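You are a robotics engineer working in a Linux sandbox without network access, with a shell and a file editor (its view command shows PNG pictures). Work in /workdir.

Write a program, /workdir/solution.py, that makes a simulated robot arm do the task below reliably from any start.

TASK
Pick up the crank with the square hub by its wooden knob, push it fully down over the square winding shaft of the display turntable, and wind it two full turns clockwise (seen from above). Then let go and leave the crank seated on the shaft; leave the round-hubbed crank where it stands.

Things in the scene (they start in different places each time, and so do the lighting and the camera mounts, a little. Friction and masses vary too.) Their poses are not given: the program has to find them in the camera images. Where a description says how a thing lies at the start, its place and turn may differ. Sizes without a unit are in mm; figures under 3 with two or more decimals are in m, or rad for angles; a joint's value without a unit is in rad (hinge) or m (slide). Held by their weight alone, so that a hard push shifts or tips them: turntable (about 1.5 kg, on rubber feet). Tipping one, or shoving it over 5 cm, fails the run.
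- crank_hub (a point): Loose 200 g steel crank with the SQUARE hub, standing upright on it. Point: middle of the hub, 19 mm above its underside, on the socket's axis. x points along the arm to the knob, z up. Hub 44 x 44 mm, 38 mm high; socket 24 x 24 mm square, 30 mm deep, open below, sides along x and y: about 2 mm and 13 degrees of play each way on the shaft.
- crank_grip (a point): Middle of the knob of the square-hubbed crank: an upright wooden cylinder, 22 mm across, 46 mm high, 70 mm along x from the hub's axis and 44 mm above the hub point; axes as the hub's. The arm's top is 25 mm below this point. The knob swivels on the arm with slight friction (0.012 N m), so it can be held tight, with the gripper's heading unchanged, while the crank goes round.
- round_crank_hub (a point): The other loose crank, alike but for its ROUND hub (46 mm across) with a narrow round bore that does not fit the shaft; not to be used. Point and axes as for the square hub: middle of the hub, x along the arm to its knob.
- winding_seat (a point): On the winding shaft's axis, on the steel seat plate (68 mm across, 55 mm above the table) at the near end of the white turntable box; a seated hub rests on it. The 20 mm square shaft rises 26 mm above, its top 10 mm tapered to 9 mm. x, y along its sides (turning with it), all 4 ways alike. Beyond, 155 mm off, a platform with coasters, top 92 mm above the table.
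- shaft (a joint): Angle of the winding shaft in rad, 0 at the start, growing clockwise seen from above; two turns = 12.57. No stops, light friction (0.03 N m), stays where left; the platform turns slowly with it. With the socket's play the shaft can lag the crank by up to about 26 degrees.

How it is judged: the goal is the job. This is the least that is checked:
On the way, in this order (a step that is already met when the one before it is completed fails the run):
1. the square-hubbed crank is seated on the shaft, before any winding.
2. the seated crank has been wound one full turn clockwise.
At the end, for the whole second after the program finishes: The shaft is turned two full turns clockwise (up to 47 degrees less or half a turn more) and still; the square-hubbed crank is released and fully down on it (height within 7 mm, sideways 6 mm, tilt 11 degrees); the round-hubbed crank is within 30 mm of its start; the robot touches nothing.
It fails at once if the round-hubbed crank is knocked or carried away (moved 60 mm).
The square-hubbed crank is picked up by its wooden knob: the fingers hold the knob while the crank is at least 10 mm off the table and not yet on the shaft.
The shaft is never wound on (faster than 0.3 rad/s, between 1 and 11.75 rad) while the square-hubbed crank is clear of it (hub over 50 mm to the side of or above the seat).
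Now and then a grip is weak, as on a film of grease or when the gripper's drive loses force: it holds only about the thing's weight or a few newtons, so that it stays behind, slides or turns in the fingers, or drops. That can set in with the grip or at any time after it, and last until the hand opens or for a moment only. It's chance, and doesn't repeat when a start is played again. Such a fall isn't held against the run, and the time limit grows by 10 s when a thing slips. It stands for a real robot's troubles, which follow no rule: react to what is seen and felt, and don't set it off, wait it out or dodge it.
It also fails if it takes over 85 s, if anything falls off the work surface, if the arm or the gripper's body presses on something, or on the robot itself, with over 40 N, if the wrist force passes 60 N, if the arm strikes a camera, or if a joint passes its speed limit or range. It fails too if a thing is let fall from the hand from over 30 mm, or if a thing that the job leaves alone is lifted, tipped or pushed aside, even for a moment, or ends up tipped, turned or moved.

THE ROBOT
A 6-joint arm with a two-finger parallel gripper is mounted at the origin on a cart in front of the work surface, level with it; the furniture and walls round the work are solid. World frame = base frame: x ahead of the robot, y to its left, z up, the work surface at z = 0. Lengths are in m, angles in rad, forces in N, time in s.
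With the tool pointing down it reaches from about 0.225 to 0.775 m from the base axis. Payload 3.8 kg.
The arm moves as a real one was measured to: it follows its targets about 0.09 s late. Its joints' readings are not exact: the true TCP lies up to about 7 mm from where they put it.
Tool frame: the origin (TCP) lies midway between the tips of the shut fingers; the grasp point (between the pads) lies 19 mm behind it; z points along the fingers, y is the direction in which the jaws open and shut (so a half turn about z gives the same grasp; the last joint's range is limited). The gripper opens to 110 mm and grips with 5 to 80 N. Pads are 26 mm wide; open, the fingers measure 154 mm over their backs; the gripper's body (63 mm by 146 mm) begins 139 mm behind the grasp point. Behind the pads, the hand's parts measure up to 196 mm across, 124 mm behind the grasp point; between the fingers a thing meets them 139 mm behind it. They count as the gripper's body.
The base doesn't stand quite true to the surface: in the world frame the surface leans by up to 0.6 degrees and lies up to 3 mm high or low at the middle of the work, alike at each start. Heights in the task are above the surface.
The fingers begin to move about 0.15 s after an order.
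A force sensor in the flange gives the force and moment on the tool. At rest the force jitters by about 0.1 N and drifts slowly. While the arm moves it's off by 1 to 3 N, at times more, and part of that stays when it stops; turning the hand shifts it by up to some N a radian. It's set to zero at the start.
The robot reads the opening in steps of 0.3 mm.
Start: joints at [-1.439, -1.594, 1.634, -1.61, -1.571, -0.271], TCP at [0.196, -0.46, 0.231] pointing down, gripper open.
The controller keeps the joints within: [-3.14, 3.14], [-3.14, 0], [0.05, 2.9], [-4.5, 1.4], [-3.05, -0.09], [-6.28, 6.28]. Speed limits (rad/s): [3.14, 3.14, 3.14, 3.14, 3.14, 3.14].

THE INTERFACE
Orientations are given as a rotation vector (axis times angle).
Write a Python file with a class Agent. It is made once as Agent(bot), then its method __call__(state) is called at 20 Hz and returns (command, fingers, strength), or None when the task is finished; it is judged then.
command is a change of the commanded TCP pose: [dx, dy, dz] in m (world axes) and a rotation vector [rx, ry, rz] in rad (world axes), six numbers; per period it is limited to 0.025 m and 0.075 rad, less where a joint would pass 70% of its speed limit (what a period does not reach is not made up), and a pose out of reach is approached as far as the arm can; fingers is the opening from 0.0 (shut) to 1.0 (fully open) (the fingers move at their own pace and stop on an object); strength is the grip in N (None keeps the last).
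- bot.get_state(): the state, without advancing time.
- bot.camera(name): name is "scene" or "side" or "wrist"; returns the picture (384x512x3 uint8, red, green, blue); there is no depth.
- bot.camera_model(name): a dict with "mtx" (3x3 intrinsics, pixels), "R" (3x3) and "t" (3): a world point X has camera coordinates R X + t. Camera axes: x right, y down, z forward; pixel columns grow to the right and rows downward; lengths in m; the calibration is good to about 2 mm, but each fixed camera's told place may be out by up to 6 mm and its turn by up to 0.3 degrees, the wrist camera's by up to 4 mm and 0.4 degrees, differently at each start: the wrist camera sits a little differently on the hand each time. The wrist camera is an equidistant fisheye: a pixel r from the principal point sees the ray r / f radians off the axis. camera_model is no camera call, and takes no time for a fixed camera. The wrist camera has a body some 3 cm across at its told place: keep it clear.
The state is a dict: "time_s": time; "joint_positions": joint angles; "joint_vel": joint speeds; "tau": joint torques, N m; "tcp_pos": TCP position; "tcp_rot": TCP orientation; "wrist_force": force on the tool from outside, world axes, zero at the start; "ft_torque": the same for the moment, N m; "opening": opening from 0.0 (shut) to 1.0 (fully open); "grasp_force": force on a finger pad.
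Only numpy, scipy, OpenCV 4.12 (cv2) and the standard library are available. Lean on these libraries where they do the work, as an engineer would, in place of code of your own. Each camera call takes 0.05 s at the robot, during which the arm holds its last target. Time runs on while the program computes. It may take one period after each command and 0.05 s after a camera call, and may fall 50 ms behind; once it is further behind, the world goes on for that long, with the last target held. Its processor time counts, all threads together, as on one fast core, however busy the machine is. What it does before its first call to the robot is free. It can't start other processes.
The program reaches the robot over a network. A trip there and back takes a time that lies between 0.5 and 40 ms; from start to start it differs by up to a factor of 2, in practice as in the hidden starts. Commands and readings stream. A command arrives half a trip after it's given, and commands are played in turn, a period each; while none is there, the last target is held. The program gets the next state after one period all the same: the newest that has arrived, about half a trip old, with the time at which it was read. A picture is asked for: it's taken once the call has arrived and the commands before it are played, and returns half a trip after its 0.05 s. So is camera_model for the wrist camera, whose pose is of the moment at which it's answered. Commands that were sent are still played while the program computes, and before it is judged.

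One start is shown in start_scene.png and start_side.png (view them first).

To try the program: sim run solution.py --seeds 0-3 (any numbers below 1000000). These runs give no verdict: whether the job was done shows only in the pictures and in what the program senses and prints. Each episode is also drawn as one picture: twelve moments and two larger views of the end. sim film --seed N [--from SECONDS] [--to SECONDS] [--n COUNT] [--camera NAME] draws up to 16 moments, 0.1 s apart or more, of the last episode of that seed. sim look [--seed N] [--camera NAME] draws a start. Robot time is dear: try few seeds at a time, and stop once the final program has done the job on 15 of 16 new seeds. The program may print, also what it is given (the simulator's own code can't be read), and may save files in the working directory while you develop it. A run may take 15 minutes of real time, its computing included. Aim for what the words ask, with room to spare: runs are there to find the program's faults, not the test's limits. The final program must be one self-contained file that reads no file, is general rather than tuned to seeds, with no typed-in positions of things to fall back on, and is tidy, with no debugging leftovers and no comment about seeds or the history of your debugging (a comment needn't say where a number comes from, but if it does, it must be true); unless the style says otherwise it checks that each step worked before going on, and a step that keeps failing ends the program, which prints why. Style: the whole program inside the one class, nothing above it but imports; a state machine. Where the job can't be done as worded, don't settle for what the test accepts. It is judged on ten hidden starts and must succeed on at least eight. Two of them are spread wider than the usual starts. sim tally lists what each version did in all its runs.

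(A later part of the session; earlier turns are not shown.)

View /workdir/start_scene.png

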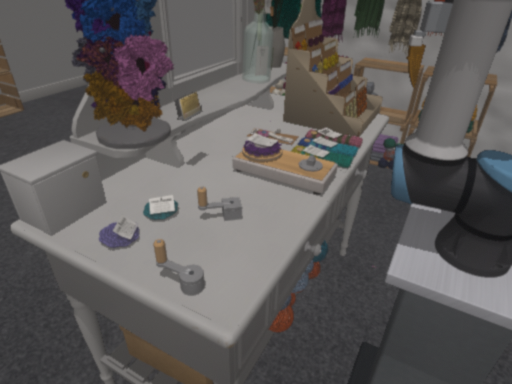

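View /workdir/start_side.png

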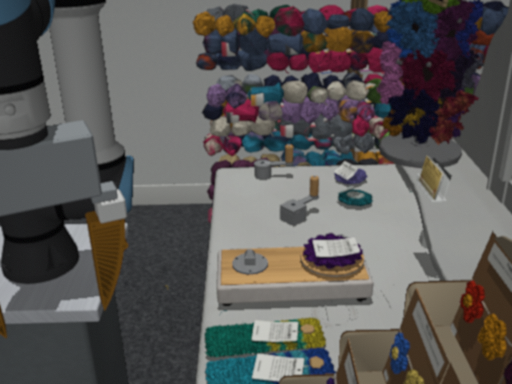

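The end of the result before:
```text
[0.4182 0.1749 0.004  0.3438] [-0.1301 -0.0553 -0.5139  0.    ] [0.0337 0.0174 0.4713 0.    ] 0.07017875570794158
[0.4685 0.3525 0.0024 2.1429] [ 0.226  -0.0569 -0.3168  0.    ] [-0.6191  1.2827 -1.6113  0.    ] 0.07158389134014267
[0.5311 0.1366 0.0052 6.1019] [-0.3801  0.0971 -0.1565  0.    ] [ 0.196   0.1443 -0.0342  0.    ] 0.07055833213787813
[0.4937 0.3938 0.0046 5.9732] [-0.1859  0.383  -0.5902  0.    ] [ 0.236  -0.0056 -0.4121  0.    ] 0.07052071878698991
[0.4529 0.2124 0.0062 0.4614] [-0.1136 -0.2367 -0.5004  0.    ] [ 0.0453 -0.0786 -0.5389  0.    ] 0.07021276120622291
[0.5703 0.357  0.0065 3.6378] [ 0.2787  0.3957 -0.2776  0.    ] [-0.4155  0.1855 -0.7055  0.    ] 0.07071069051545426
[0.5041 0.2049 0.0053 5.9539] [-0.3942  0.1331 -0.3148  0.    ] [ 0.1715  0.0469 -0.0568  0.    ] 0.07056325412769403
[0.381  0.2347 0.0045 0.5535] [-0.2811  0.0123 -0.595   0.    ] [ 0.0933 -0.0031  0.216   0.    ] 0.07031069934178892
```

```bash
cd /workdir; cat > solution.py <<'E'
import cv2
import numpy as np
from scipy.optimize import differential_evolution
from scipy.spatial.transform import Rotation


class Agent:
    """Puts the square-hubbed crank on the turntable's shaft and winds it two turns clockwise.

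    A state machine: each state is a generator method that yields one command per period and returns
    the name of the next state. Things are found by fitting their outlines to wrist camera pictures.
    The hand always points down; its heading is that of the tool's x axis. A pose is
    (x, y, z, heading[, roll, pitch]), and a crank's pose is that of the middle of its hub's underside.
    """

    PERIOD = 0.05
    FULL_OPENING = 0.110

    # Sizes. Heights on the crank are above the hub's underside.
    ARM = 0.070
    HUB_TOP = 0.038
    KNOB_TOP = 0.086
    KNOB_WIDTH = 0.022
    SEAT_HEIGHT = 0.055
    SHAFT_HEIGHT = 0.026

    # Camera stations (TCP positions) that between them overlook the work surface.
    STATIONS = ((0.42, 0.14, 0.33), (0.50, 0.26, 0.33), (0.36, 0.26, 0.33), (0.44, -0.06, 0.33))
    GRIP_HEIGHT = 0.047          # of the fingertips on the crank
    LOOK_HEIGHT = 0.115          # of the fingertips over the crank's underside, for close pictures
    CLEAR_OPENING = 0.048
    GRIP_FORCE = 60.0
    CARRY_ACCEL = 0.45           # gentle enough that the crank does not swivel about the held knob
    PRESS_FORCE = 6.0
    WIND_SPEED = 1.2
    WIND_ANGLE = 4 * np.pi + np.radians(26)      # two turns, plus the socket's play
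    MAX_VISITS = 5

    # Kinds of model edge: any step in brightness, brighter along the normal, more wood-coloured along it.
    STEP, BRIGHTER, WOODIER = 0, 1, 2

    def __init__(self, bot):
        self.bot = bot
        self.build_models()
        self.state = None            # latest readings
        self.position = None         # commanded TCP position
        self.heading = None          # commanded heading
        self.opening = self.FULL_OPENING
        self.cranks = []             # cranks still to be inspected
        self.crank = None            # pose of the square-hubbed crank when last seen
        self.home = None             # where it was picked up
        self.seat = None             # pose of the seat, with the shaft's heading
        self.grip = None             # pose of the held knob relative to the hand
        self.wound = None            # clockwise angle of the crank since it was seated
        self.visits = {}
        self.trouble = ""
        self.steps = self.survey()

    def __call__(self, state):
        self.state = state
        if self.position is None:
            self.position = np.array(state["tcp_pos"], float)
            self.heading = self.measured_heading()
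        while self.steps is not None:
            try:
                return next(self.steps)
            except StopIteration as finished:
                self.enter(finished.value)
        return None

    def enter(self, name):
        self.visits[name] = self.visits.get(name, 0) + 1
        self.steps = None
        if name == "done":
            print(f"Done: the crank is seated and has been wound {self.wound / (2 * np.pi):.2f} turns.")
        elif name == "failed" or self.visits[name] > self.MAX_VISITS:
            print(f"Giving up: {self.trouble}.")
        else:
            self.steps = getattr(self, name)()

    def setback(self, trouble, next_state):
        self.trouble = trouble
        print(f"{self.state['time_s']:.1f} s: {trouble}")
        return next_state

    # ------------------------------------------------------------------ states

    def survey(self):
        """Find the seat and the cranks from high above."""
        for station in self.STATIONS:
            yield from self.move(station, np.pi, accel=1.2)
            view = yield from self.look()
            if self.seat is None:
                self.seat = self.find_seat(view)
            self.cranks = sorted(self.find_cranks(view), key=lambda crank: -self.squareness([view], crank))
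            if self.seat is not None and self.cranks and self.squareness([view], self.cranks[0]) > 0:
                return "inspect_seat"
        return self.setback("the seat or the square-hubbed crank is not in sight", "failed")

    def inspect_seat(self):
        """Measure the seat's place and the shaft's heading from two close views."""
        views = []
        for offset in ((-0.09, -0.03), (-0.06, 0.07)):
            yield from self.move(self.seat[:3] + [*offset, 0.08], np.pi)
            views.append((yield from self.look()))
        centre, quality = self.fit(views, self.plate, self.seat[:3], [0.008, 0.008, 0.012])
        if quality < 0.4:
            self.seat = None
            return self.setback("the seat plate does not show from close by", "survey")
        self.seat = np.r_[centre, self.shaft_heading(views, centre)]
        return "inspect_crank"

    def inspect_crank(self):
        """Measure the likeliest crank from two close views, and make sure that its hub is square."""
        guess = self.cranks.pop(0)
        crank, views = yield from self.measure_crank(guess)
        if crank is None or self.squareness(views, crank) < 0.05:
            return self.setback("the crank seen from close by is not the square-hubbed one",
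                                "inspect_crank" if self.cranks else "survey")
        self.crank = self.home = crank
        return "grasp"

    def grasp(self):
        """Take the knob with the jaws in line with the crank's arm, so that the pads carry its overhang."""
        knob = self.knob_of(self.crank)
        self.opening = self.CLEAR_OPENING
        yield from self.move(knob + [0, 0, self.KNOB_TOP + 0.012], self.heading)
        yield from self.wait(0.1)
        rest = self.force()
        if not (yield from self.move(knob + [0, 0, self.GRIP_HEIGHT], self.heading, accel=0.3,
                                     stop=lambda: self.force()[2] - rest[2] > 8)):
            return self.setback("the fingers met something on the way to the knob", "relocate")
        self.opening = 0.0
        yield from self.wait_for_fingers()
        if not self.holding():
            return self.setback("the fingers did not close on the knob", "relocate")
        self.grip = np.array([0, 0, -self.GRIP_HEIGHT, self.crank[3] - self.heading])
        crank = self.see_held((yield from self.look(0)), [0.007, 0.007, 0.002, 0.2, 0.01, 0.01])
        if crank is None:
            return self.setback("the crank does not show in the hand", "relocate")
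        return "lift" if self.wound is None else "insert"

    def lift(self):
        """Raise the crank a little and see that it has come along."""
        yield from self.move(self.position + [0, 0, 0.018], self.heading, accel=0.4)
        if not self.sits_well((yield from self.look())):
            return self.setback("the crank did not come up with the hand", "set_down")
        return "carry"

    def carry(self):
        """Bring the hub over the shaft, its sides along the shaft's."""
        turn = self.wrap(self.seat[3] - self.crank[3], np.pi / 2)
        heading = self.heading + turn
        goal = self.hand_for(self.seat[:3] + [0, 0, self.SHAFT_HEIGHT + 0.012], heading)
        high = goal[2] + 0.006
        for point, turned in (([*self.position[:2], high], self.heading), (goal, heading)):
            if not (yield from self.move(point, turned, accel=self.CARRY_ACCEL, stop=lambda: not self.holding())):
                return self.setback("the crank fell from the hand", "relocate")
        return "align"

    def align(self):
        """Line the socket up with the shaft, seeing hub and seat plate in the same picture."""
        for _ in range(3):
            view = yield from self.look()
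            if not self.sits_well(view):
                return self.setback("the crank has slipped in the hand", "set_down")
            centre, quality = self.fit([view], self.plate, self.seat[:3], [0.010, 0.010, 0.0005])
            if quality > 0.2:
                self.seat[:2] = centre[:2]
            turn = self.wrap(self.seat[3] - self.crank[3], np.pi / 2)
            error = np.linalg.norm(self.seat[:2] - self.crank[:2])
            goal = self.hand_for(self.seat[:3] + [0, 0, self.SHAFT_HEIGHT + 0.005], self.heading + turn)
            yield from self.move(goal, self.heading + turn, accel=0.25)
            if error < 0.008 and abs(turn) < 0.15:
                break
        return "insert"

    def insert(self):
        """Push the hub down over the shaft, giving way sideways and twisting it if it catches."""
        yield from self.wait(0.15)
        rest = self.force()
        seated = self.seat[2] - self.grip[2]
        pressed = 0
        for _ in range(round(7 / self.PERIOD)):
            if not self.holding():
                return self.setback("the knob was lost while seating the crank", "relocate")
            force = self.force() - rest
            gap = self.position[2] - seated
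            speed = np.clip(0.006 + 2 * (gap - 0.003), 0.006, 0.02)
            down = speed * np.clip(1 - force[2] / (self.PRESS_FORCE + 1), -1, 1)
            aside = 0.002 * self.beyond(force[:2], 1.5)
            yield self.command(self.position + self.PERIOD * np.r_[aside, -down], self.heading)
            pressed = pressed + 1 if force[2] > self.PRESS_FORCE - 1 else 0
            if pressed >= (3 if gap < 0.005 else 15) or gap < -0.008:
                break
        yield from self.move(self.position + [0, 0, 0.0015], self.heading)
        crank = self.see_held((yield from self.look()))
        if crank is None or np.linalg.norm(crank[:3] - self.seat[:3]) > 0.006:
            return self.setback("the crank did not go down on the shaft", "back_off")
        if self.wound is None:
            self.wound = 0.0
        return "wind"

    def back_off(self):
        yield from self.move([*self.position[:2], self.seat[2] + self.SHAFT_HEIGHT + 0.012 - self.grip[2]],
                             self.heading, accel=0.3)
        self.seat[3] += np.radians(22.5)
        return "align"

    def wind(self):
        """Lead the knob round the shaft with a steady heading, moving the circle to where it runs freely."""
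        start, before = self.crank[3], self.wound
        centre = self.position - self.ARM * self.direction(start)
        rest = self.force()
        remaining, done, speed = self.WIND_ANGLE - before, 0.0, 0.0
        while done < remaining:
            if not self.holding():
                return self.setback("the knob was lost while winding", "release")
            speed = min(self.WIND_SPEED, speed + 2 * self.PERIOD, 2 * np.sqrt(remaining - done) + 0.02)
            force = self.force() - rest
            outward = self.direction(start - done + 0.12 * speed)
            centre += self.PERIOD * 0.002 * self.beyond((force @ outward) * outward, 3.0)
            centre[2] += self.PERIOD * 0.001 * self.beyond(force[2:], 4.0)[0]
            done += speed * self.PERIOD
            self.wound = before + done
            self.crank = np.r_[self.seat[:3], start - done]
            yield self.command(centre + self.ARM * self.direction(start - done), self.heading)
        yield from self.wait(0.2)
        return "release"

    def release(self):
        """Let go, draw back, and see that the crank is down on the shaft and has gone all the way round."""
        yield from self.withdraw(self.seat[2] + self.LOOK_HEIGHT)
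        crank, _ = yield from self.measure_crank(self.crank, turn_hand=False)
        if crank is None or np.linalg.norm(crank[:3] - self.seat[:3]) > 0.008:
            return self.setback("the crank is not on the shaft", "relocate")
        self.wound += self.wrap(self.crank[3] - crank[3])
        self.crank = crank
        if self.wound < self.WIND_ANGLE - np.radians(20):
            return self.setback("the crank is short of two turns", "grasp")
        return "done"

    def set_down(self):
        return self.setback("no recovery", "failed")
        yield

    def relocate(self):
        return self.setback("no recovery", "failed")
        yield

    # ------------------------------------------------------------------ motion and touch

    def command(self, position, heading):
        """The command that takes the hand's target to the given place and heading."""
        change = np.r_[position - self.position, 0, 0, heading - self.heading]
        self.position, self.heading = np.array(position, float), heading
        return change, self.opening / self.FULL_OPENING, self.GRIP_FORCE

    def move(self, position, heading, accel=1.0, stop=None):
        """Move smoothly along a straight line. Returns False if `stop` cut the move short."""
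        origin, facing = self.position, self.heading
        shift, turn = np.asarray(position) - origin, self.wrap(heading - facing)
        length = np.linalg.norm(shift)
        duration = max(np.sqrt(5.8 * (length + self.ARM * abs(turn)) / accel), length / 0.23, abs(turn) / 0.7)
        for u in np.linspace(0, 1, int(duration / self.PERIOD) + 2)[1:]:
            if stop is not None and stop():
                return False
            share = u ** 3 * (10 - 15 * u + 6 * u * u)
            yield self.command(origin + share * shift, facing + share * turn)
        return True

    def wait(self, seconds):
        for _ in range(round(seconds / self.PERIOD)):
            yield self.command(self.position, self.heading)

    def wait_for_fingers(self):
        yield from self.wait(0.3)
        for _ in range(15):
            gap = self.finger_gap()
            yield from self.wait(0.1)
            if abs(self.finger_gap() - gap) < 0.0005:
                return

    def withdraw(self, height):
        """Open the hand and raise it to a height."""
        self.opening = self.CLEAR_OPENING
        yield from self.wait_for_fingers()
        yield from self.move([*self.position[:2], max(height, self.position[2])], self.heading)

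    def force(self):
        return np.array(self.state["wrist_force"], float)

    def finger_gap(self):
        return self.state["opening"] * self.FULL_OPENING

    def holding(self):
        return abs(self.finger_gap() - self.KNOB_WIDTH) < 0.008

    def measured_heading(self):
        x_axis = Rotation.from_rotvec(self.state["tcp_rot"]).apply([1, 0, 0])
        return np.arctan2(x_axis[1], x_axis[0])

    # ------------------------------------------------------------------ geometry

    @staticmethod
    def wrap(angle, period=2 * np.pi):
        return (angle + period / 2) % period - period / 2

    @staticmethod
    def direction(angle):
        return np.array([np.cos(angle), np.sin(angle), 0.0])

    @staticmethod
    def beyond(vector, band):
        """The part of a vector that exceeds a dead band."""
        return vector * max(0.0, 1 - band / (np.linalg.norm(vector) + 1e-9))

    def knob_of(self, crank):
        """Point on the knob's axis, level with the hub's underside."""
        return crank[:3] + self.ARM * self.direction(crank[3])

    def hand_for(self, hub, heading):
        """Where the TCP must be, at a given heading, for the held crank's hub to be at a given place."""
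        knob = self.knob_of(np.r_[hub, heading + self.grip[3]])
        return knob - Rotation.from_euler("z", heading).apply(self.grip[:3])

    # ------------------------------------------------------------------ looking

    def look(self, settle=0.2):
        yield from self.wait(settle)
        return self.make_view(self.bot.camera("wrist"), self.bot.camera_model("wrist"))

    def measure_crank(self, guess, turn_hand=True):
        """Fit an upright crank to two close views. Returns its pose (None if it is not there) and the views."""
        knob = self.knob_of(guess)
        heading = self.heading
        if turn_hand:
            inward = np.arctan2(-knob[1], -knob[0])
            heading = inward + self.wrap(guess[3] + np.pi / 2 - inward, np.pi)
        ahead = self.direction(heading)
        front = max(knob @ ahead, guess[:3] @ ahead) - knob @ ahead
        views = []
        for distance in (0.11, 0.04):
            yield from self.move(knob + (front + distance) * ahead + [0, 0, self.LOOK_HEIGHT], heading)
            views.append((yield from self.look()))
        crank, quality = self.fit_crank(views, self.any_crank, guess, [0.010, 0.010, 0.012, 0.25])
        return (crank if quality > 0.4 else None), views

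    def see_held(self, view, reach=(0.005, 0.005, 0.020, 0.4, 0.1, 0.1)):
        """Measure the crank in the hand, and note how it is held. Returns its pose, or None if it is not there."""
        hand = Rotation.from_euler("z", self.heading)
        knob = self.position + hand.apply(self.grip[:3])
        heading = self.heading + self.grip[3]
        guess = np.r_[knob - self.ARM * self.direction(heading), heading, 0, 0]
        crank, quality = self.fit_crank([view], self.square_crank, guess, reach)
        if quality < 0.35:
            return None
        self.crank = crank
        self.grip = np.r_[hand.inv().apply(self.knob_of(crank) - self.position), crank[3] - self.heading]
        return crank

    def sits_well(self, view):
        """Whether the crank is still upright and deep in the fingers."""
        crank = self.see_held(view) if self.holding() else None
        return (crank is not None and -self.grip[2] < self.GRIP_HEIGHT + 0.009
                and np.linalg.norm(crank[4:]) < 0.08)

    def shaft_heading(self, views, centre):
        """The heading of the shaft's sides; that of the box's, if shadow hides the shaft's edges."""
        headings = np.radians(np.arange(-180, 180))
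        poses = np.c_[np.tile(centre, (len(headings), 1)), headings]
        scores = np.max([self.score([view], self.shaft, poses) for view in views], axis=0)
        if scores.max() < 0.42:
            scores = self.score(views, self.deck, poses, 1.5)
        return headings[np.argmax(scores)]

    def squareness(self, views, crank):
        """Above zero if the hub looks square rather than round."""
        return self.score(views, self.square_hub, crank)[0] - self.score(views, self.round_hub, crank)[0]

    def find_seat(self, view):
        for spot in self.wood_spots(view, self.SEAT_HEIGHT, 0.036, 0.048, None, 2):
            centre, quality = self.fit([view], self.plate, spot, [0.008, 0.008, 0.012])
            if quality > 0.5:
                return centre
        return None

    def find_cranks(self, view, floor=0.0):
        """Poses of the upright cranks that stand at about a given height."""
        headings = np.radians(np.arange(0, 360, 2))
        arms = self.ARM * np.c_[np.cos(headings), np.sin(headings), 0 * headings]
        found = []
        for spot in self.wood_spots(view, floor + self.KNOB_TOP, 0.004, 0.010, 0.016, 5):
            poses = np.c_[[*spot[:2], floor] - arms, headings]
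            guess = poses[np.argmax(self.score([view], self.any_crank, poses, 1.5))]
            crank, quality = self.fit_crank([view], self.any_crank, guess, [0.007, 0.007, 0.014, 0.12])
            if quality > 0.42 and all(np.linalg.norm(crank[:2] - other[:2]) > 0.03 for other in found):
                found.append(crank)
        return found

    def wood_spots(self, view, height, inner, outer, clear, count):
        """The places on a level plane most like a wooden ring with no wood inside it, nor just beyond `clear`."""
        cell = 0.002
        eye = -view["R"].T @ view["t"]
        steps = np.arange(-0.5, 0.5, cell)
        grid = np.dstack([*np.meshgrid(eye[0] + steps, eye[1] + steps), np.full((len(steps),) * 2, height)])
        warmth = view["warmth"] - np.median(view["warmth"][:200])
        wood = np.clip((warmth - 0.06) / 0.1, 0, 1) * (warmth < 0.5)
        plan = cv2.remap(wood.astype(np.float32), self.project(view, grid), None, cv2.INTER_LINEAR)
        r = cell * np.hypot(*np.mgrid[-25:26, -25:26])
        zones = [(1.0, (r > inner) & (r < outer)), (-0.5 if clear else -1.0, r < 0.85 * inner)]
        if clear:
            zones.append((-1.0, (r > clear) & (r < 1.6 * clear)))
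        match = cv2.filter2D(plan, -1, sum(gain * zone / zone.sum() for gain, zone in zones))
        peaks = (match == cv2.dilate(match, np.ones((15, 15), np.uint8))) & (match > 0.3)
        return grid[peaks][np.argsort(-match[peaks])[:count]]

    # ------------------------------------------------------------------ outline fitting

    def build_models(self):
        """Outlines of the things: one row (point, normal, kind, weight) per sample."""
        def ring(x, z, radius, kind, weight, count, angles=(-np.pi, np.pi), sign=1):
            a = np.linspace(*angles, 2 * count + 1)[1::2]
            return np.array([[x + radius * c, radius * s, z, sign * c, sign * s, 0, kind, weight / count]
                             for c, s in zip(np.cos(a), np.sin(a))])

        def side(quarter, distance, span, z, kind, weight, count):
            c, s = np.cos(quarter * np.pi / 2), np.sin(quarter * np.pi / 2)
            return np.array([[distance * c - u * s, distance * s + u * c, z, -c, -s, 0, kind, weight / count]
                             for u in np.linspace(*span, count)])

        def square(half, z, weight, count):
            return np.vstack([side(q, half, (-0.8 * half, 0.8 * half), z, self.STEP, weight / 4, count)
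                              for q in range(4)])

        top = self.HUB_TOP
        self.any_crank = np.vstack([
            ring(0, top, 0.005, self.BRIGHTER, 1.0, 16),                                   # dark dot on the hub
            ring(self.ARM, self.KNOB_TOP + 0.001, 0.004, self.WOODIER, 1.0, 14),           # steel cap on the knob
            ring(self.ARM, self.KNOB_TOP - 0.005, 0.0103, self.WOODIER, 0.4, 14, sign=-1),  # rim of the knob
            side(1, 0.007, (-0.055, -0.026), top, self.STEP, 0.2, 6),                      # edges of the arm
            side(3, 0.007, (0.026, 0.055), top, self.STEP, 0.2, 6)])
        self.square_hub = np.vstack([side(q, 0.022, span, top, self.STEP, 1 / 8, 5) for q in range(4)
                                     for span in ((-0.0205, -0.011), (0.011, 0.0205))])
        self.round_hub = np.vstack([ring(0, top, 0.023, self.STEP, 1 / 4, 10, (a - 0.35, a + 0.35))
                                    for a in np.pi / 4 + np.pi / 2 * np.arange(4)])
        self.square_crank = np.vstack([self.any_crank, self.square_hub])
        self.plate = ring(0, 0, 0.034, self.WOODIER, 1.0, 60)
        self.deck = np.vstack([side(1, 0.058, (-0.08, 0.05), -0.002, self.WOODIER, 0.35, 14),   # the box's wooden top
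                               side(2, 0.054, (-0.05, 0.05), -0.002, self.WOODIER, 0.3, 12),
                               side(3, 0.058, (-0.05, 0.08), -0.002, self.WOODIER, 0.35, 14)])
        self.shaft = np.vstack([square(0.0045, self.SHAFT_HEIGHT, 0.4, 4),
                                square(0.010, self.SHAFT_HEIGHT - 0.010, 0.6, 8)])

    @staticmethod
    def make_view(image, camera):
        rgb = image.astype(np.float32) + 4
        warmth = (rgb[..., 0] - rgb[..., 2]) / (rgb[..., 0] + rgb[..., 2])
        return {"grey": rgb.mean(axis=2), "warmth": warmth, "slopes": {},
                **{key: np.asarray(camera[key], float) for key in ("mtx", "R", "t")}}

    @staticmethod
    def project(view, points):
        """Pixels of world points in the equidistant fisheye."""
        c = points @ view["R"].T + view["t"]
        r = np.hypot(c[..., 0], c[..., 1]) + 1e-12
        ray = c[..., :2] * (np.arctan2(r, c[..., 2]) / r)[..., None]
        return (ray * view["mtx"].diagonal()[:2] + view["mtx"][:2, 2]).astype(np.float32)

    @staticmethod
    def slopes(view, blur):
        """Gradients of brightness and warmth, scaled so that faint and strong edges both peak near 1."""
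        if blur not in view["slopes"]:
            channels = []
            window = np.ones((2 * round(2 * blur) + 1,) * 2, np.uint8)
            for name, floor in (("grey", 1.2), ("warmth", 0.02)):
                smooth = cv2.GaussianBlur(view[name], None, blur)
                gx, gy = (cv2.Scharr(smooth, -1, dx, 1 - dx, scale=1 / 32) for dx in (1, 0))
                scale = cv2.dilate(cv2.magnitude(gx, gy), window) + floor / blur
                channels += [gx / scale, gy / scale]
            view["slopes"][blur] = cv2.merge(channels)
        return view["slopes"][blur]

    @staticmethod
    def rotations(poses):
        return Rotation.from_euler("ZXY", np.pad(poses[:, 3:], ((0, 0), (0, 6 - poses.shape[1]))))

    def score(self, views, model, poses, blur=0.7):
        """How well a model's edges show at each pose, from 0 to 1."""
        poses = np.atleast_2d(poses)
        turn = self.rotations(poses).as_matrix().transpose(0, 2, 1)
        points = model[:, :3] @ turn + poses[:, None, :3]
        beside = points + 0.001 * np.cross(model[:, 3:6], [0, 0, 1]) @ turn
        kind, weight = model[:, 6], model[:, 7] / model[:, 7].sum()
        total = 0
        for view in views:
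            pixels = self.project(view, points)
            along = self.project(view, beside) - pixels
            along /= np.hypot(along[..., :1], along[..., 1:]) + 1e-9
            slope = cv2.remap(self.slopes(view, blur), pixels, None, cv2.INTER_LINEAR)
            gx, gy = np.moveaxis(np.where((kind == self.WOODIER)[:, None], slope[..., 2:], slope[..., :2]), 2, 0)
            across = gx * along[..., 1] - gy * along[..., 0]
            across = np.where(kind == self.STEP, np.abs(across), across)
            total += np.maximum(across - 0.7 * np.abs(gx * along[..., 0] + gy * along[..., 1]), 0) @ weight
        return total / len(views)

    def fit(self, views, model, guess, reach):
        """The best pose within guess +- reach, and its score: first on blurred pictures, then on sharp ones."""
        pose, reach = np.asarray(guess, float), np.asarray(reach, float)
        for blur, span in ((1.8, reach), (0.7, 0.35 * reach)):
            best = differential_evolution(
                lambda offsets: -self.score(views, model, pose + offsets.T * span, blur),
                [(-1, 1)] * len(pose), x0=np.zeros(len(pose)), popsize=10, maxiter=25, tol=0.003,
                mutation=(0.4, 0.8), recombination=0.9, rng=0, polish=False, vectorized=True, updating="deferred")
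            pose = pose + best.x * span
        return pose, -best.fun

    def fit_crank(self, views, model, guess, reach):
        """Like fit, with `reach` taken at the top of the knob, about which the crank is turned."""
        pivot = np.array([self.ARM, 0, self.KNOB_TOP])
        shifted = np.c_[model[:, :3] - pivot, model[:, 3:]]
        guess = np.r_[guess[:3] + self.rotations(guess[None]).apply(pivot)[0], guess[3:]]
        pose, quality = self.fit(views, shifted, guess, reach)
        return np.r_[pose[:3] - self.rotations(pose[None]).apply(pivot)[0], pose[3:]], quality
E
cat > devtail.py <<'E'

import pickle, time, os
np.set_printoptions(precision=4,suppress=True,linewidth=200)
Base=Agent
class Agent(Base):
    def __init__(s,bot):
        s.L=[]; s.V=[]; s.name='survey'; s.tag=time.strftime('%H%M%S')+'_%d'%(time.time_ns()%1000); super().__init__(bot)
    def __call__(s,st):
        r=super().__call__(st)
        s.L.append((s.name,st,s.position.copy(),s.heading))
        if r is None or (len(s.L)%400==0): s.dump()
        return r
    def dump(s):
        pickle.dump((s.L,s.V),open('/workdir/data/run_%s.pkl'%s.tag,'wb'))
    def enter(s,n):
        print('%.1f -> %s'%(s.state['time_s'],n), s.tag if n in('done','failed','inspect_seat') else '', 'gap %.1f gf %.0f'%(s.finger_gap()*1e3,s.state['grasp_force']),
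              'seat %s'%s.seat if n in ('inspect_crank','insert') else '', 'grip %s'%s.grip if n in ('lift','carry','insert','wind') else ''); s.name=n; super().enter(n)
    def make_view(s,i,m):
        s.V.append((i,m,s.state,s.name,s.position.copy(),s.heading)); return Base.make_view(i,m)
    def fit_crank(s,v,m,g,r):
        p,q=super().fit_crank(v,m,g,r)
        if q>0.33 or s.name not in('survey','relocate'): print('     v%d crank'%(len(s.V)-1),p,'q %.2f sq %.2f'%(q,s.squareness(v,p)))
        return p,q
    def fit(s,v,m,g,r):
        p,q=super().fit(v,m,g,r)
        if m is s.plate: print('     v%d plate'%(len(s.V)-1),p,'q %.2f'%q)
        return p,q
E
cat solution.py devtail.py > dev.py; sim run dev.py --seeds 0-1
```

```text
seed 0: ran (36.03 s, 0.9 s of it while the program computed)
  peaks (forces smoothed over 0.04 s; joint_speed as a share of its limit): {'wrist_N': 4.99, 'joint_speed': 0.39}
  printed:
         v0 plate [ 0.4348 -0.047   0.0617] q 0.71
         v0 crank [0.5033 0.2053 0.0079 5.9598] q 0.72 sq -0.23
         v0 crank [0.3807 0.2356 0.0056 0.5464] q 0.66 sq 0.37
    3.0 -> inspect_seat 062709_541 gap 109.9 gf 0  
         v2 plate [ 0.4344 -0.0499  0.0592] q 0.70
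    6.0 -> inspect_crank  gap 109.9 gf 0 seat [ 0.4344 -0.0499  0.0592 -0.2967] 
         v4 crank [0.3856 0.233  0.0052 0.5539] q 0.67 sq 0.50
    10.3 -> grasp  gap 109.9 gf 0  
         v5 crank [0.3855 0.2337 0.0055 0.557  0.008  0.007 ] q 0.56 sq 0.42
    12.3 -> lift  gap 18.5 gf 60  grip [-0.0008  0.0003 -0.0467 -4.7018]
         v6 crank [ 0.3859  0.2343  0.0245  0.5529  0.0002 -0.0033] q 0.57 sq 0.41
    13.2 -> carry  gap 18.5 gf 60  grip [-0.0009  0.0009 -0.0458 -4.7059]
    16.5 -> align  gap 18.5 gf 60  
         v7 crank [ 0.4343 -0.0507  0.0962  1.2723  0.0041  0.0082] q 0.49 sq 0.09
         v7 plate [ 0.4398 -0.0494  0.0596] q 0.33
    17.3 -> insert  gap 18.5 gf 60 seat [ 0.4398 -0.0494  0.0592 -0.2967] grip [-0.0006  0.0001 -0.0468 -4.7077]
         v8 crank [ 0.4398 -0.0495  0.0627  1.2642 -0.0019  0.0161] q 0.50 sq 0.18
    19.9 -> wind  gap 18.5 gf 60  grip [ 0.0003 -0.0005 -0.047  -4.7175]
    31.6 -> release  gap 18.5 gf 60  
         v10 crank [  0.4393  -0.0488   0.0639 -11.7355] q 0.67 sq 0.16
    34.6 -> done 062709_541 gap 47.9 gf 0  
    Done: the crank is seated and has been wound 2.07 turns.
seed 1: ran (34.57 s, 0.69 s of it while the program computed)
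  peaks (forces smoothed over 0.04 s; joint_speed as a share of its limit): {'wrist_N': 4.12, 'joint_speed': 0.39}
  printed:
         v0 plate [ 0.5262 -0.0774  0.0601] q 0.69
         v0 crank [0.53   0.1367 0.0082 6.1073] q 0.65 sq 0.32
         v0 crank [0.4932 0.3923 0.0059 5.974 ] q 0.71 sq -0.49
    3.0 -> inspect_seat 062709_606 gap 109.9 gf 0  
         v2 plate [ 0.5261 -0.0785  0.0594] q 0.68
    6.0 -> inspect_crank  gap 109.9 gf 0 seat [ 0.5261 -0.0785  0.0594 -2.8972] 
         v4 crank [0.5292 0.1319 0.0059 6.109 ] q 0.63 sq 0.47
    9.2 -> grasp  gap 109.9 gf 0  
         v5 crank [ 0.5262  0.1328  0.0064  6.1057 -0.0032  0.0027] q 0.55 sq 0.41
    11.2 -> lift  gap 18.5 gf 60  grip [-0.0001 -0.0031 -0.0464  1.5692]
         v6 crank [0.5251 0.1333 0.0219 6.1116 0.0227 0.0151] q 0.53 sq 0.45
    12.1 -> carry  gap 18.5 gf 60  grip [-0.0008 -0.0042 -0.049   1.5751]
    15.0 -> align  gap 18.5 gf 60  
         v7 crank [ 0.5269 -0.0788  0.0991  6.5182 -0.0047  0.0065] q 0.57 sq 0.39
         v7 plate [ 0.5256 -0.0839  0.0592] q 0.32
    15.8 -> insert  gap 18.5 gf 60 seat [ 0.5256 -0.0839  0.0594 -2.8972] grip [ 0.0003 -0.0035 -0.0473  1.5658]
         v8 crank [ 0.5256 -0.0833  0.0622  6.5204 -0.0038  0.0059] q 0.54 sq 0.37
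    18.4 -> wind  gap 18.5 gf 60  grip [ 0.0003 -0.0035 -0.0475  1.5586]
    30.0 -> release  gap 18.5 gf 60  
         v10 crank [ 0.5249 -0.0834  0.0615 -6.4742] q 0.59 sq 0.20
    33.1 -> done 062709_606 gap 47.9 gf 0  
    Done: the crank is seated and has been wound 2.07 turns.
seed 0 drawn, picture: /workdir/pics/film_8_0.png
seed 1 drawn, picture: /workdir/pics/film_8_1.png
2 run
```

View /workdir/pics/film_8_0.png

```bash
cd /workdir; cat > show.py <<'E'
import sys,pickle,glob,cv2,numpy as np
np.set_printoptions(precision=1,suppress=True,linewidth=200)
def load(t): return pickle.load(open(glob.glob('data/run_*%s*.pkl'%t)[0],'rb'))
if __name__=='__main__':
  if sys.argv[1]=='v':
    I=[]
    for a in sys.argv[2:]:
        t,ks=a.split(':'); L,V=load(t)
        for k in ks.split(','):
            im=V[int(k)][0][...,::-1].copy(); cv2.putText(im,'%s %s %s %.1f'%(t,k,V[int(k)][3],V[int(k)][2]['time_s']),(5,375),0,.5,(0,255,255)); I.append(im)
    while len(I)%3: I.append(I[0]*0)
    cv2.imwrite('m.png',np.vstack([np.hstack(I[k:k+3]) for k in range(0,len(I),3)]))
  else:
    L,V=load(sys.argv[2]); a,b,n=float(sys.argv[3]),float(sys.argv[4]),int(sys.argv[5])
    for name,st,p,h in [l for l in L if a<=l[1]['time_s']<=b][::n]:
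        print('%.2f %-8s'%(st['time_s'],name),p*1e3,'z %.1f'%(st['tcp_pos'][2]*1e3),'F',st['wrist_force'],'M',st['ft_torque']*100,'gap %.1f gf %.1f'%(st['opening']*110,st['grasp_force']))
E
python3 show.py v 541:4,5,6,7,8,10 606:5,7,8; python3 show.py l 541 11 32 4
```

View /workdir/m.png

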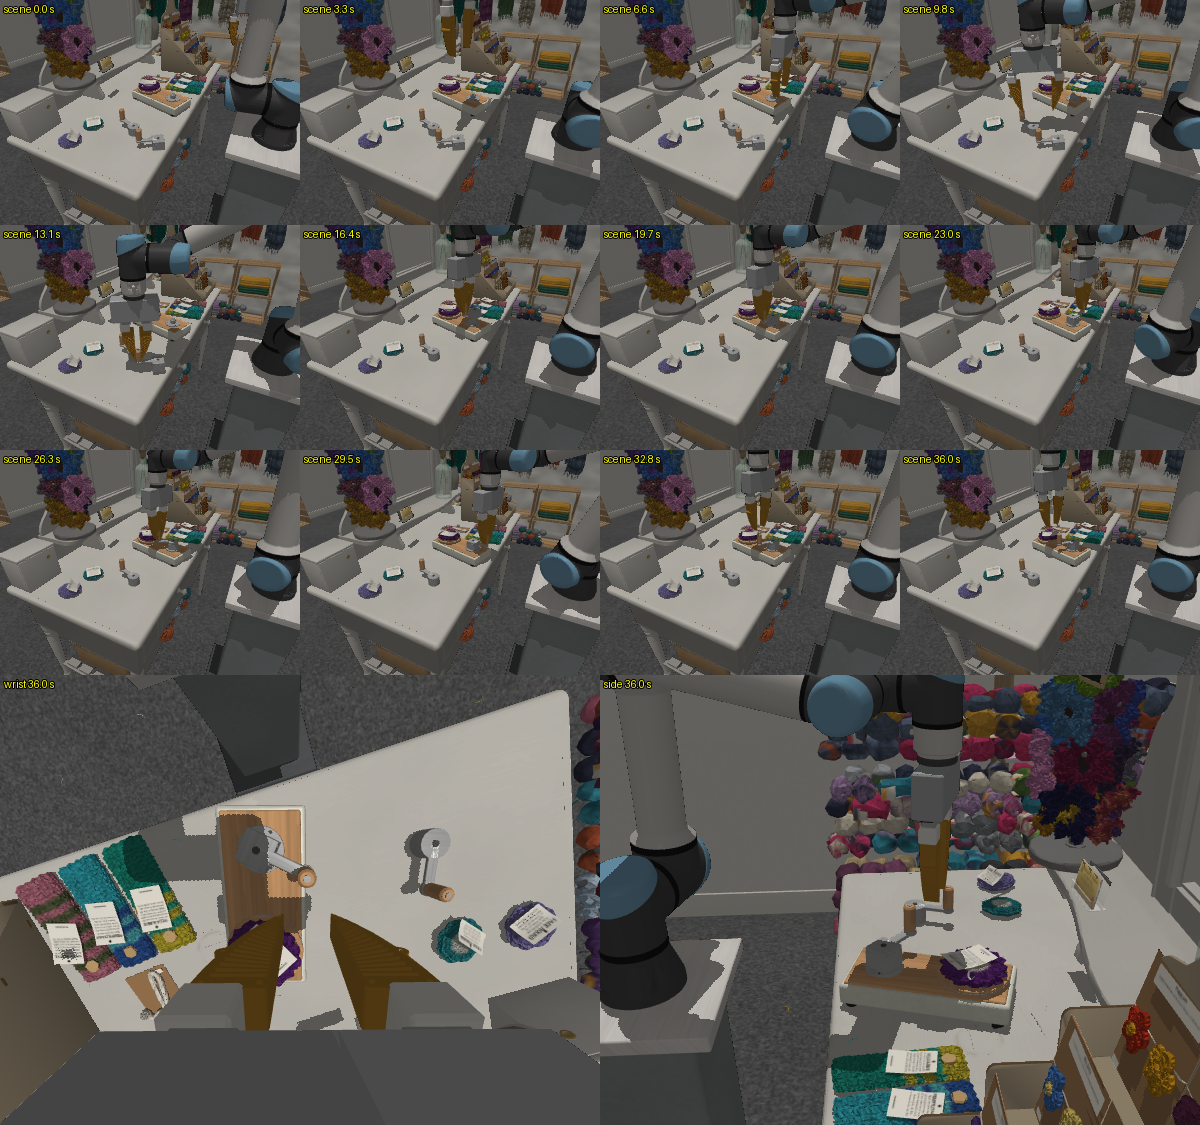

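```text
11.04 grasp    [445.1 269.8 101.9] z 103.2 F [ -1.5 -12.1  -0.1] M [-38.8   3.5  -9.9] gap 47.9 gf 0.0
11.24 grasp    [445.1 269.8  91.2] z 99.3 F [ -1.8 -12.1   0. ] M [-39.    4.4 -10.6] gap 47.9 gf 0.0
11.44 grasp    [445.1 269.8  73. ] z 85.4 F [ -1.5 -12.7  -0.8] M [-38.6   2.9  -8.9] gap 47.9 gf 0.0
11.64 grasp    [445.1 269.8  57.5] z 67.1 F [ -1.8 -12.6   0.9] M [-38.4   4.5 -10.9] gap 47.9 gf 0.0
11.84 grasp    [445.1 269.8  52.3] z 54.9 F [ -1.6 -12.6  -0.4] M [-38.9   1.3 -11.9] gap 47.9 gf 0.0
12.04 grasp    [445.1 269.8  52.2] z 52.2 F [ -1.2 -12.2  -0.2] M [-39.1   1.9 -10.9] gap 47.9 gf 0.0
12.24 grasp    [445.1 269.8  52.2] z 52.2 F [ -1.3 -12.2  -0.5] M [-37.9   0.5 -11.2] gap 18.5 gf 60.0
12.58 lift     [445.1 269.8  54.5] z 52.3 F [ -1.1 -12.1  -1.5] M [-38.3  -4.2 -10.4] gap 18.5 gf 60.0
12.78 lift     [445.1 269.8  65.6] z 57.7 F [ -1.7 -11.8  -2.7] M [-31.  -11.3  -9.6] gap 18.5 gf 60.0
12.98 lift     [445.1 269.8  70.2] z 68.1 F [ -1.4 -12.6  -1.8] M [-33.3 -10.5  -9.7] gap 18.5 gf 60.0
13.18 lift     [445.1 269.8  70.2] z 70.1 F [ -1.4 -12.   -2.5] M [-31.8 -10.1  -9.8] gap 18.5 gf 60.0
13.58 carry    [445.1 269.8  74.2] z 70.4 F [ -1.3 -12.2  -2.9] M [-32.7 -11.6 -10.7] gap 18.5 gf 60.0
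13.78 carry    [445.1 269.8  92.7] z 78.9 F [ -1.5 -12.1  -3. ] M [-32.1 -10.7 -10.4] gap 18.5 gf 60.0
13.98 carry    [445.1 269.8 120. ] z 101.4 F [ -2.1 -12.1  -1.6] M [-31.8  -9.6 -10.3] gap 18.5 gf 60.0
14.18 carry    [445.1 269.8 141.8] z 128.2 F [ -1.7 -12.   -1.7] M [-34.   -9.5 -11.6] gap 18.5 gf 60.0
14.38 carry    [445.1 269.8 148.9] z 145.3 F [ -1.5 -12.7  -1.9] M [-33.4  -8.7 -10.5] gap 18.5 gf 60.0
14.58 carry    [445.1 268.9 149. ] z 148.8 F [ -1.5 -12.1  -2.9] M [-32.4  -8.6 -10.7] gap 18.5 gf 60.0
14.78 carry    [445.5 259.5 148.8] z 148.8 F [ -1.5 -11.3  -2.2] M [-20.1  -8.5 -10.6] gap 18.5 gf 60.0
14.98 carry    [446.5 236.4 148.2] z 148.4 F [ -2.1 -11.   -2.9] M [-17.3  -8.2 -10.5] gap 18.5 gf 60.0
15.18 carry    [447.9 200.  147.4] z 147.8 F [ -0.7 -10.4  -2.4] M [-18.4 -10.3 -10.3] gap 18.5 gf 60.0
15.38 carry    [449.8 154.8 146.3] z 146.9 F [ -0.2 -12.4  -2.2] M [-23.1 -10.7 -10.4] gap 18.5 gf 60.0
15.58 carry    [451.7 107.7 145.2] z 145.8 F [  0.8 -12.7  -2.5] M [-27.3 -14.9  -8.5] gap 18.5 gf 60.0
15.78 carry    [453.4  66.1 144.2] z 144.7 F [  2.2 -11.1  -2.6] M [-33.7 -14.5  -7.6] gap 18.5 gf 60.0
15.98 carry    [454.6  36.  143.5] z 143.8 F [  2.1 -11.4  -2.5] M [-36.8 -15.1  -7.8] gap 18.5 gf 60.0
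16.18 carry    [455.3  20.  143.1] z 143.2 F [  2.6 -11.9  -2.2] M [-37.9 -17.8  -7.2] gap 18.5 gf 60.0
16.38 carry    [455.4  16.  143. ] z 142.9 F [  2.  -11.3  -2.5] M [-31.6 -16.5  -6.6] gap 18.5 gf 60.0
16.58 align    [455.4  15.9 143. ] z 142.8 F [  2.9 -10.4  -2.6] M [-22.4 -16.9  -8. ] gap 18.5 gf 60.0
16.95 align    [456.6  16.2 141.8] z 142.8 F [  2.7 -10.6  -2.6] M [-22.7 -14.6  -7.7] gap 18.5 gf 60.0
17.15 align    [460.4  17.2 137.5] z 140.0 F [  2.1 -10.6  -2.2] M [-22.5 -15.9  -7.1] gap 18.5 gf 60.0
17.35 insert   [460.8  17.3 137.1] z 137.0 F [  2.7 -11.   -2.9] M [-23.9 -18.8  -7.4] gap 18.5 gf 60.0
17.55 insert   [460.8  17.3 134.1] z 136.4 F [  2.6 -10.9  -2.7] M [-24.6 -15.9  -8.2] gap 18.5 gf 60.0
17.75 insert   [460.8  17.3 130.1] z 132.6 F [  2.1 -10.5  -2.6] M [-22.5 -14.   -7.6] gap 18.5 gf 60.0
17.95 insert   [460.8  17.3 126.2] z 128.7 F [  2.6 -10.2  -2.1] M [-22.6 -16.6  -7.7] gap 18.5 gf 60.0
18.15 insert   [460.8  17.3 122.4] z 124.8 F [  2.7 -10.7  -2.3] M [-21.9 -16.8  -7.6] gap 18.5 gf 60.0
18.35 insert   [460.8  17.3 118.4] z 120.9 F [  2.7 -11.2  -2.4] M [-24.4 -16.2  -7.7] gap 18.5 gf 60.0
18.55 insert   [460.8  17.3 114.7] z 117.0 F [  2.5 -10.7  -1.8] M [-22.5 -16.8  -7.9] gap 18.5 gf 60.0
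18.75 insert   [460.8  17.3 111.7] z 113.4 F [  2.4 -10.8  -2.4] M [-22.4 -15.2  -6.4] gap 18.5 gf 60.0
18.95 insert   [460.8  17.3 109.8] z 110.9 F [  3.  -10.9  -2.7] M [-24.1 -17.4  -8.1] gap 18.5 gf 60.0
19.15 insert   [460.8  17.3 108.7] z 109.2 F [ 3.1 -9.7  0. ] M [  7.8 -15.8 -10.3] gap 18.5 gf 60.0
19.35 insert   [460.8  17.7 108.2] z 108.6 F [ 2.7 -8.7  2.2] M [ 19.4  -7.1 -10. ] gap 18.5 gf 60.0
19.55 insert   [460.8  17.8 108.9] z 108.4 F [ 2.  -9.7  4.4] M [-15.7  21.2  -9.2] gap 18.5 gf 60.0
19.75 insert   [460.8  17.8 109.6] z 109.4 F [  2.6 -11.1  -1.5] M [-41.6 -17.   -6.6] gap 18.5 gf 60.0
20.11 wind     [462.8  17.1 109.6] z 109.5 F [  2.6 -11.   -1.5] M [-33.1  -4.5  -8.5] gap 18.5 gf 60.0
20.31 wind     [469.9  14.2 109.6] z 109.5 F [ 2.2 -9.7 -1.6] M [-7.6 -8.5 -9.1] gap 18.5 gf 60.0
20.51 wind     [481.3   7.4 109.6] z 109.4 F [  0.7 -12.1  -2.7] M [-80.6  41.2  -7.9] gap 18.5 gf 60.0
20.71 wind     [493.5  -4.2 109.6] z 109.4 F [  0.8 -11.5  -3. ] M [-68.9  53.7  -7.3] gap 18.5 gf 60.0
20.91 wind     [502.6 -18.2 109.6] z 109.3 F [  0.5 -11.2  -2.9] M [-48.3  52.9  -7.4] gap 18.5 gf 60.0
21.11 wind     [508.1 -34.1 109.6] z 109.4 F [  1.6 -10.3  -1.4] M [-26.9  43.   -8. ] gap 18.5 gf 60.0
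21.31 wind     [509.7 -50.7 109.6] z 109.4 F [ 0.8 -9.6 -2.1] M [-10.1  23.9  -8.4] gap 18.5 gf 60.0
21.51 wind     [507.2 -67.3 109.6] z 109.4 F [ 2.  -9.2 -2. ] M [-4.7 -1.3 -9.4] gap 18.5 gf 60.0
21.71 wind     [500.9 -82.9 109.6] z 109.5 F [ 2.8 -9.9 -1.6] M [ -9.2 -29.1  -8.3] gap 18.5 gf 60.0
21.91 wind     [491.1 -96.4 109.6] z 109.5 F [  3.7 -10.3  -0.6] M [-22.1 -49.1  -9. ] gap 18.5 gf 60.0
22.11 wind     [ 478.3 -107.3  109.6] z 109.6 F [  4.5 -11.3  -1.6] M [-52.3 -71.2  -8.4] gap 18.5 gf 60.0
22.31 wind     [ 463.4 -114.8  109.6] z 109.7 F [  5.  -11.7  -1.6] M [-93.5 -82.6  -8.7] gap 18.5 gf 60.0
22.51 wind     [ 447.  -118.6  109.6] z 109.7 F [  4.3 -13.   -1.6] M [-140.6  -75.8   -8.9] gap 18.5 gf 60.0
22.71 wind     [ 430.3 -118.4  109.6] z 109.7 F [  4.4 -14.1  -2.3] M [-176.7  -47.1   -8.1] gap 18.5 gf 60.0
22.91 wind     [ 414.  -114.2  109.6] z 109.7 F [  2.4 -14.6  -1.8] M [-199.5   -7.4   -7.2] gap 18.5 gf 60.0
23.11 wind     [ 399.2 -106.6  109.6] z 109.6 F [  1.3 -14.3  -2.5] M [-183.6   28.3   -6.9] gap 18.5 gf 60.0
23.31 wind     [386.8 -95.3 109.6] z 109.5 F [  1.2 -13.2  -2.8] M [-148.4   43.7   -7.7] gap 18.5 gf 60.0
23.51 wind     [377.4 -81.4 109.6] z 109.5 F [  0.8 -12.4  -2.5] M [-130.7   58.5   -6.6] gap 18.5 gf 60.0
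23.71 wind     [371.5 -65.7 109.6] z 109.4 F [  0.1 -13.   -2. ] M [-107.3   62.1   -8.1] gap 18.5 gf 60.0
23.91 wind     [369.6 -49.1 109.6] z 109.5 F [  1.6 -12.2  -2.3] M [-78.9  44.9  -8.7] gap 18.5 gf 60.0
24.11 wind     [371.6 -32.5 109.6] z 109.5 F [  2.2 -11.   -2.1] M [-67.2  17.1  -8.1] gap 18.5 gf 60.0
24.31 wind     [377.6 -16.8 109.6] z 109.5 F [  3.  -12.4  -2.7] M [-68.7 -13.5  -8.2] gap 18.5 gf 60.0
24.51 wind     [387.1  -3.  109.6] z 109.5 F [  2.7 -12.5  -2.7] M [-74.8 -24.7  -7.3] gap 18.5 gf 60.0
24.71 wind     [399.7   8.1 109.6] z 109.5 F [  2.2 -12.5  -3.1] M [-81.6 -19.6  -7.8] gap 18.5 gf 60.0
24.91 wind     [414.5  16.  109.6] z 109.5 F [  2.  -11.8  -2.7] M [-78.3  -6.6  -7.9] gap 18.5 gf 60.0
25.11 wind     [430.7  20.  109.6] z 109.5 F [  2.1 -11.8  -3.2] M [-69.1   3.9  -7.5] gap 18.5 gf 60.0
25.31 wind     [447.5  20.2 109.6] z 109.5 F [  1.6 -11.4  -1.7] M [-52.2  14.9  -7.4] gap 18.5 gf 60.0
25.51 wind     [463.8  16.3 109.6] z 109.4 F [  1.7 -11.6  -1.8] M [-40.3  19.5  -7. ] gap 18.5 gf 60.0
25.71 wind     [478.7   8.6 109.6] z 109.4 F [  0.7 -10.7  -1.6] M [-37.6  21.7  -6.6] gap 18.5 gf 60.0
25.91 wind     [491.4  -2.3 109.6] z 109.4 F [  1.6 -10.4  -1.5] M [-28.4  21.8  -8.7] gap 18.5 gf 60.0
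26.11 wind     [501.1 -16.  109.6] z 109.4 F [  2.  -10.8  -1.1] M [-23.2  21.4  -8.8] gap 18.5 gf 60.0
26.31 wind     [507.3 -31.6 109.6] z 109.4 F [  1.8 -10.2  -2. ] M [-15.1  18.4  -8.5] gap 18.5 gf 60.0
26.51 wind     [509.5 -48.2 109.6] z 109.5 F [ 2.1 -9.4 -1.2] M [-6.3  7.  -8.4] gap 18.5 gf 60.0
26.71 wind     [507.8 -64.8 109.6] z 109.5 F [ 2.2 -9.5 -1.6] M [-2.4 -4.9 -9.3] gap 18.5 gf 60.0
26.91 wind     [502.2 -80.6 109.6] z 109.5 F [ 2.7 -9.  -1.7] M [ -6.1 -21.   -8.8] gap 18.5 gf 60.0
27.11 wind     [493.  -94.6 109.6] z 109.5 F [ 4.2 -9.5 -1.9] M [-14.  -35.6  -9.1] gap 18.5 gf 60.0
27.31 wind     [ 480.7 -106.   109.6] z 109.5 F [  4.  -10.4  -2.9] M [-30.9 -48.3  -9. ] gap 18.5 gf 60.0
27.51 wind     [ 466.1 -114.2  109.6] z 109.6 F [  4.6 -10.4  -1.4] M [-56.2 -58.3  -8.6] gap 18.5 gf 60.0
27.71 wind     [ 449.9 -118.6  109.6] z 109.6 F [  3.7 -11.8  -2. ] M [-91.2 -60.2  -8.7] gap 18.5 gf 60.0
27.91 wind     [ 433.1 -119.1  109.6] z 109.6 F [  4.4 -13.3  -2.8] M [-121.2  -46.    -8. ] gap 18.5 gf 60.0
28.11 wind     [ 416.8 -115.6  109.6] z 109.6 F [  3.  -13.5  -2.9] M [-153.6  -20.1   -8. ] gap 18.5 gf 60.0
28.31 wind     [ 401.7 -108.3  109.6] z 109.6 F [  2.  -13.8  -2.8] M [-165.    11.3   -6.5] gap 18.5 gf 60.0
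28.51 wind     [388.7 -97.7 109.6] z 109.5 F [  1.2 -14.2  -2.5] M [-148.5   37.7   -6.9] gap 18.5 gf 60.0
28.71 wind     [378.7 -84.2 109.6] z 109.5 F [  1.6 -12.4  -2.6] M [-118.2   44.1   -7.3] gap 18.5 gf 60.0
28.91 wind     [372.2 -68.8 109.6] z 109.4 F [  1.2 -12.6  -2.3] M [-100.1   47.3   -8.4] gap 18.5 gf 60.0
29.11 wind     [369.5 -52.2 109.6] z 109.5 F [  1.6 -12.1  -2. ] M [-82.2  36.5  -8.4] gap 18.5 gf 60.0
29.31 wind     [370.9 -35.5 109.6] z 109.5 F [  1.5 -12.   -1.8] M [-67.3  13.   -8.7] gap 18.5 gf 60.0
29.51 wind     [376.2 -19.6 109.6] z 109.5 F [  2.3 -11.2  -3. ] M [-68.3 -15.3  -7.9] gap 18.5 gf 60.0
29.71 wind     [385.1  -5.4 109.6] z 109.5 F [  3.4 -12.   -3.7] M [-75.6 -25.9  -8.3] gap 18.5 gf 60.0
29.91 wind     [397.1   6.2 109.6] z 109.5 F [  3.2 -11.9  -3.7] M [-78.3 -17.4  -8.6] gap 18.5 gf 60.0
30.11 wind     [411.6  14.7 109.6] z 109.5 F [  1.9 -12.4  -2.3] M [-74.1  -4.7  -8.3] gap 18.5 gf 60.0
30.31 wind     [427.7  19.5 109.6] z 109.5 F [  2.5 -11.6  -2.3] M [-61.9   5.2  -8.6] gap 18.5 gf 60.0
30.51 wind     [444.4  20.3 109.6] z 109.5 F [  1.5 -11.1  -2.3] M [-41.5  16.1  -8.5] gap 18.5 gf 60.0
30.71 wind     [460.9  17.2 109.6] z 109.5 F [  1.  -10.3  -1.4] M [-24.8  16.9  -8.9] gap 18.5 gf 60.0
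30.91 wind     [475.6  10.5 109.6] z 109.4 F [  1.4 -10.8  -1.5] M [-24.4  16.8  -8.7] gap 18.5 gf 60.0
31.11 wind     [484.6   4.  109.6] z 109.4 F [  1.5 -10.7  -1.7] M [-25.6  13.5  -7.9] gap 18.5 gf 60.0
31.31 wind     [487.9   1.1 109.6] z 109.5 F [  2.3 -10.1  -1.9] M [-25.6  12.1  -8.3] gap 18.5 gf 60.0
31.51 wind     [487.9   1.1 109.6] z 109.4 F [  1.5 -10.2  -1.2] M [-24.9  18.2  -8.2] gap 18.5 gf 60.0
31.71 release  [487.9   1.1 109.6] z 109.5 F [  1.4 -10.4  -1.6] M [-26.6  20.5  -8.6] gap 18.5 gf 60.0
31.91 release  [487.9   1.1 109.6] z 109.6 F [  2.6 -10.8  -0.4] M [-34.7 -10.7  -7.5] gap 47.1 gf 0.0
```

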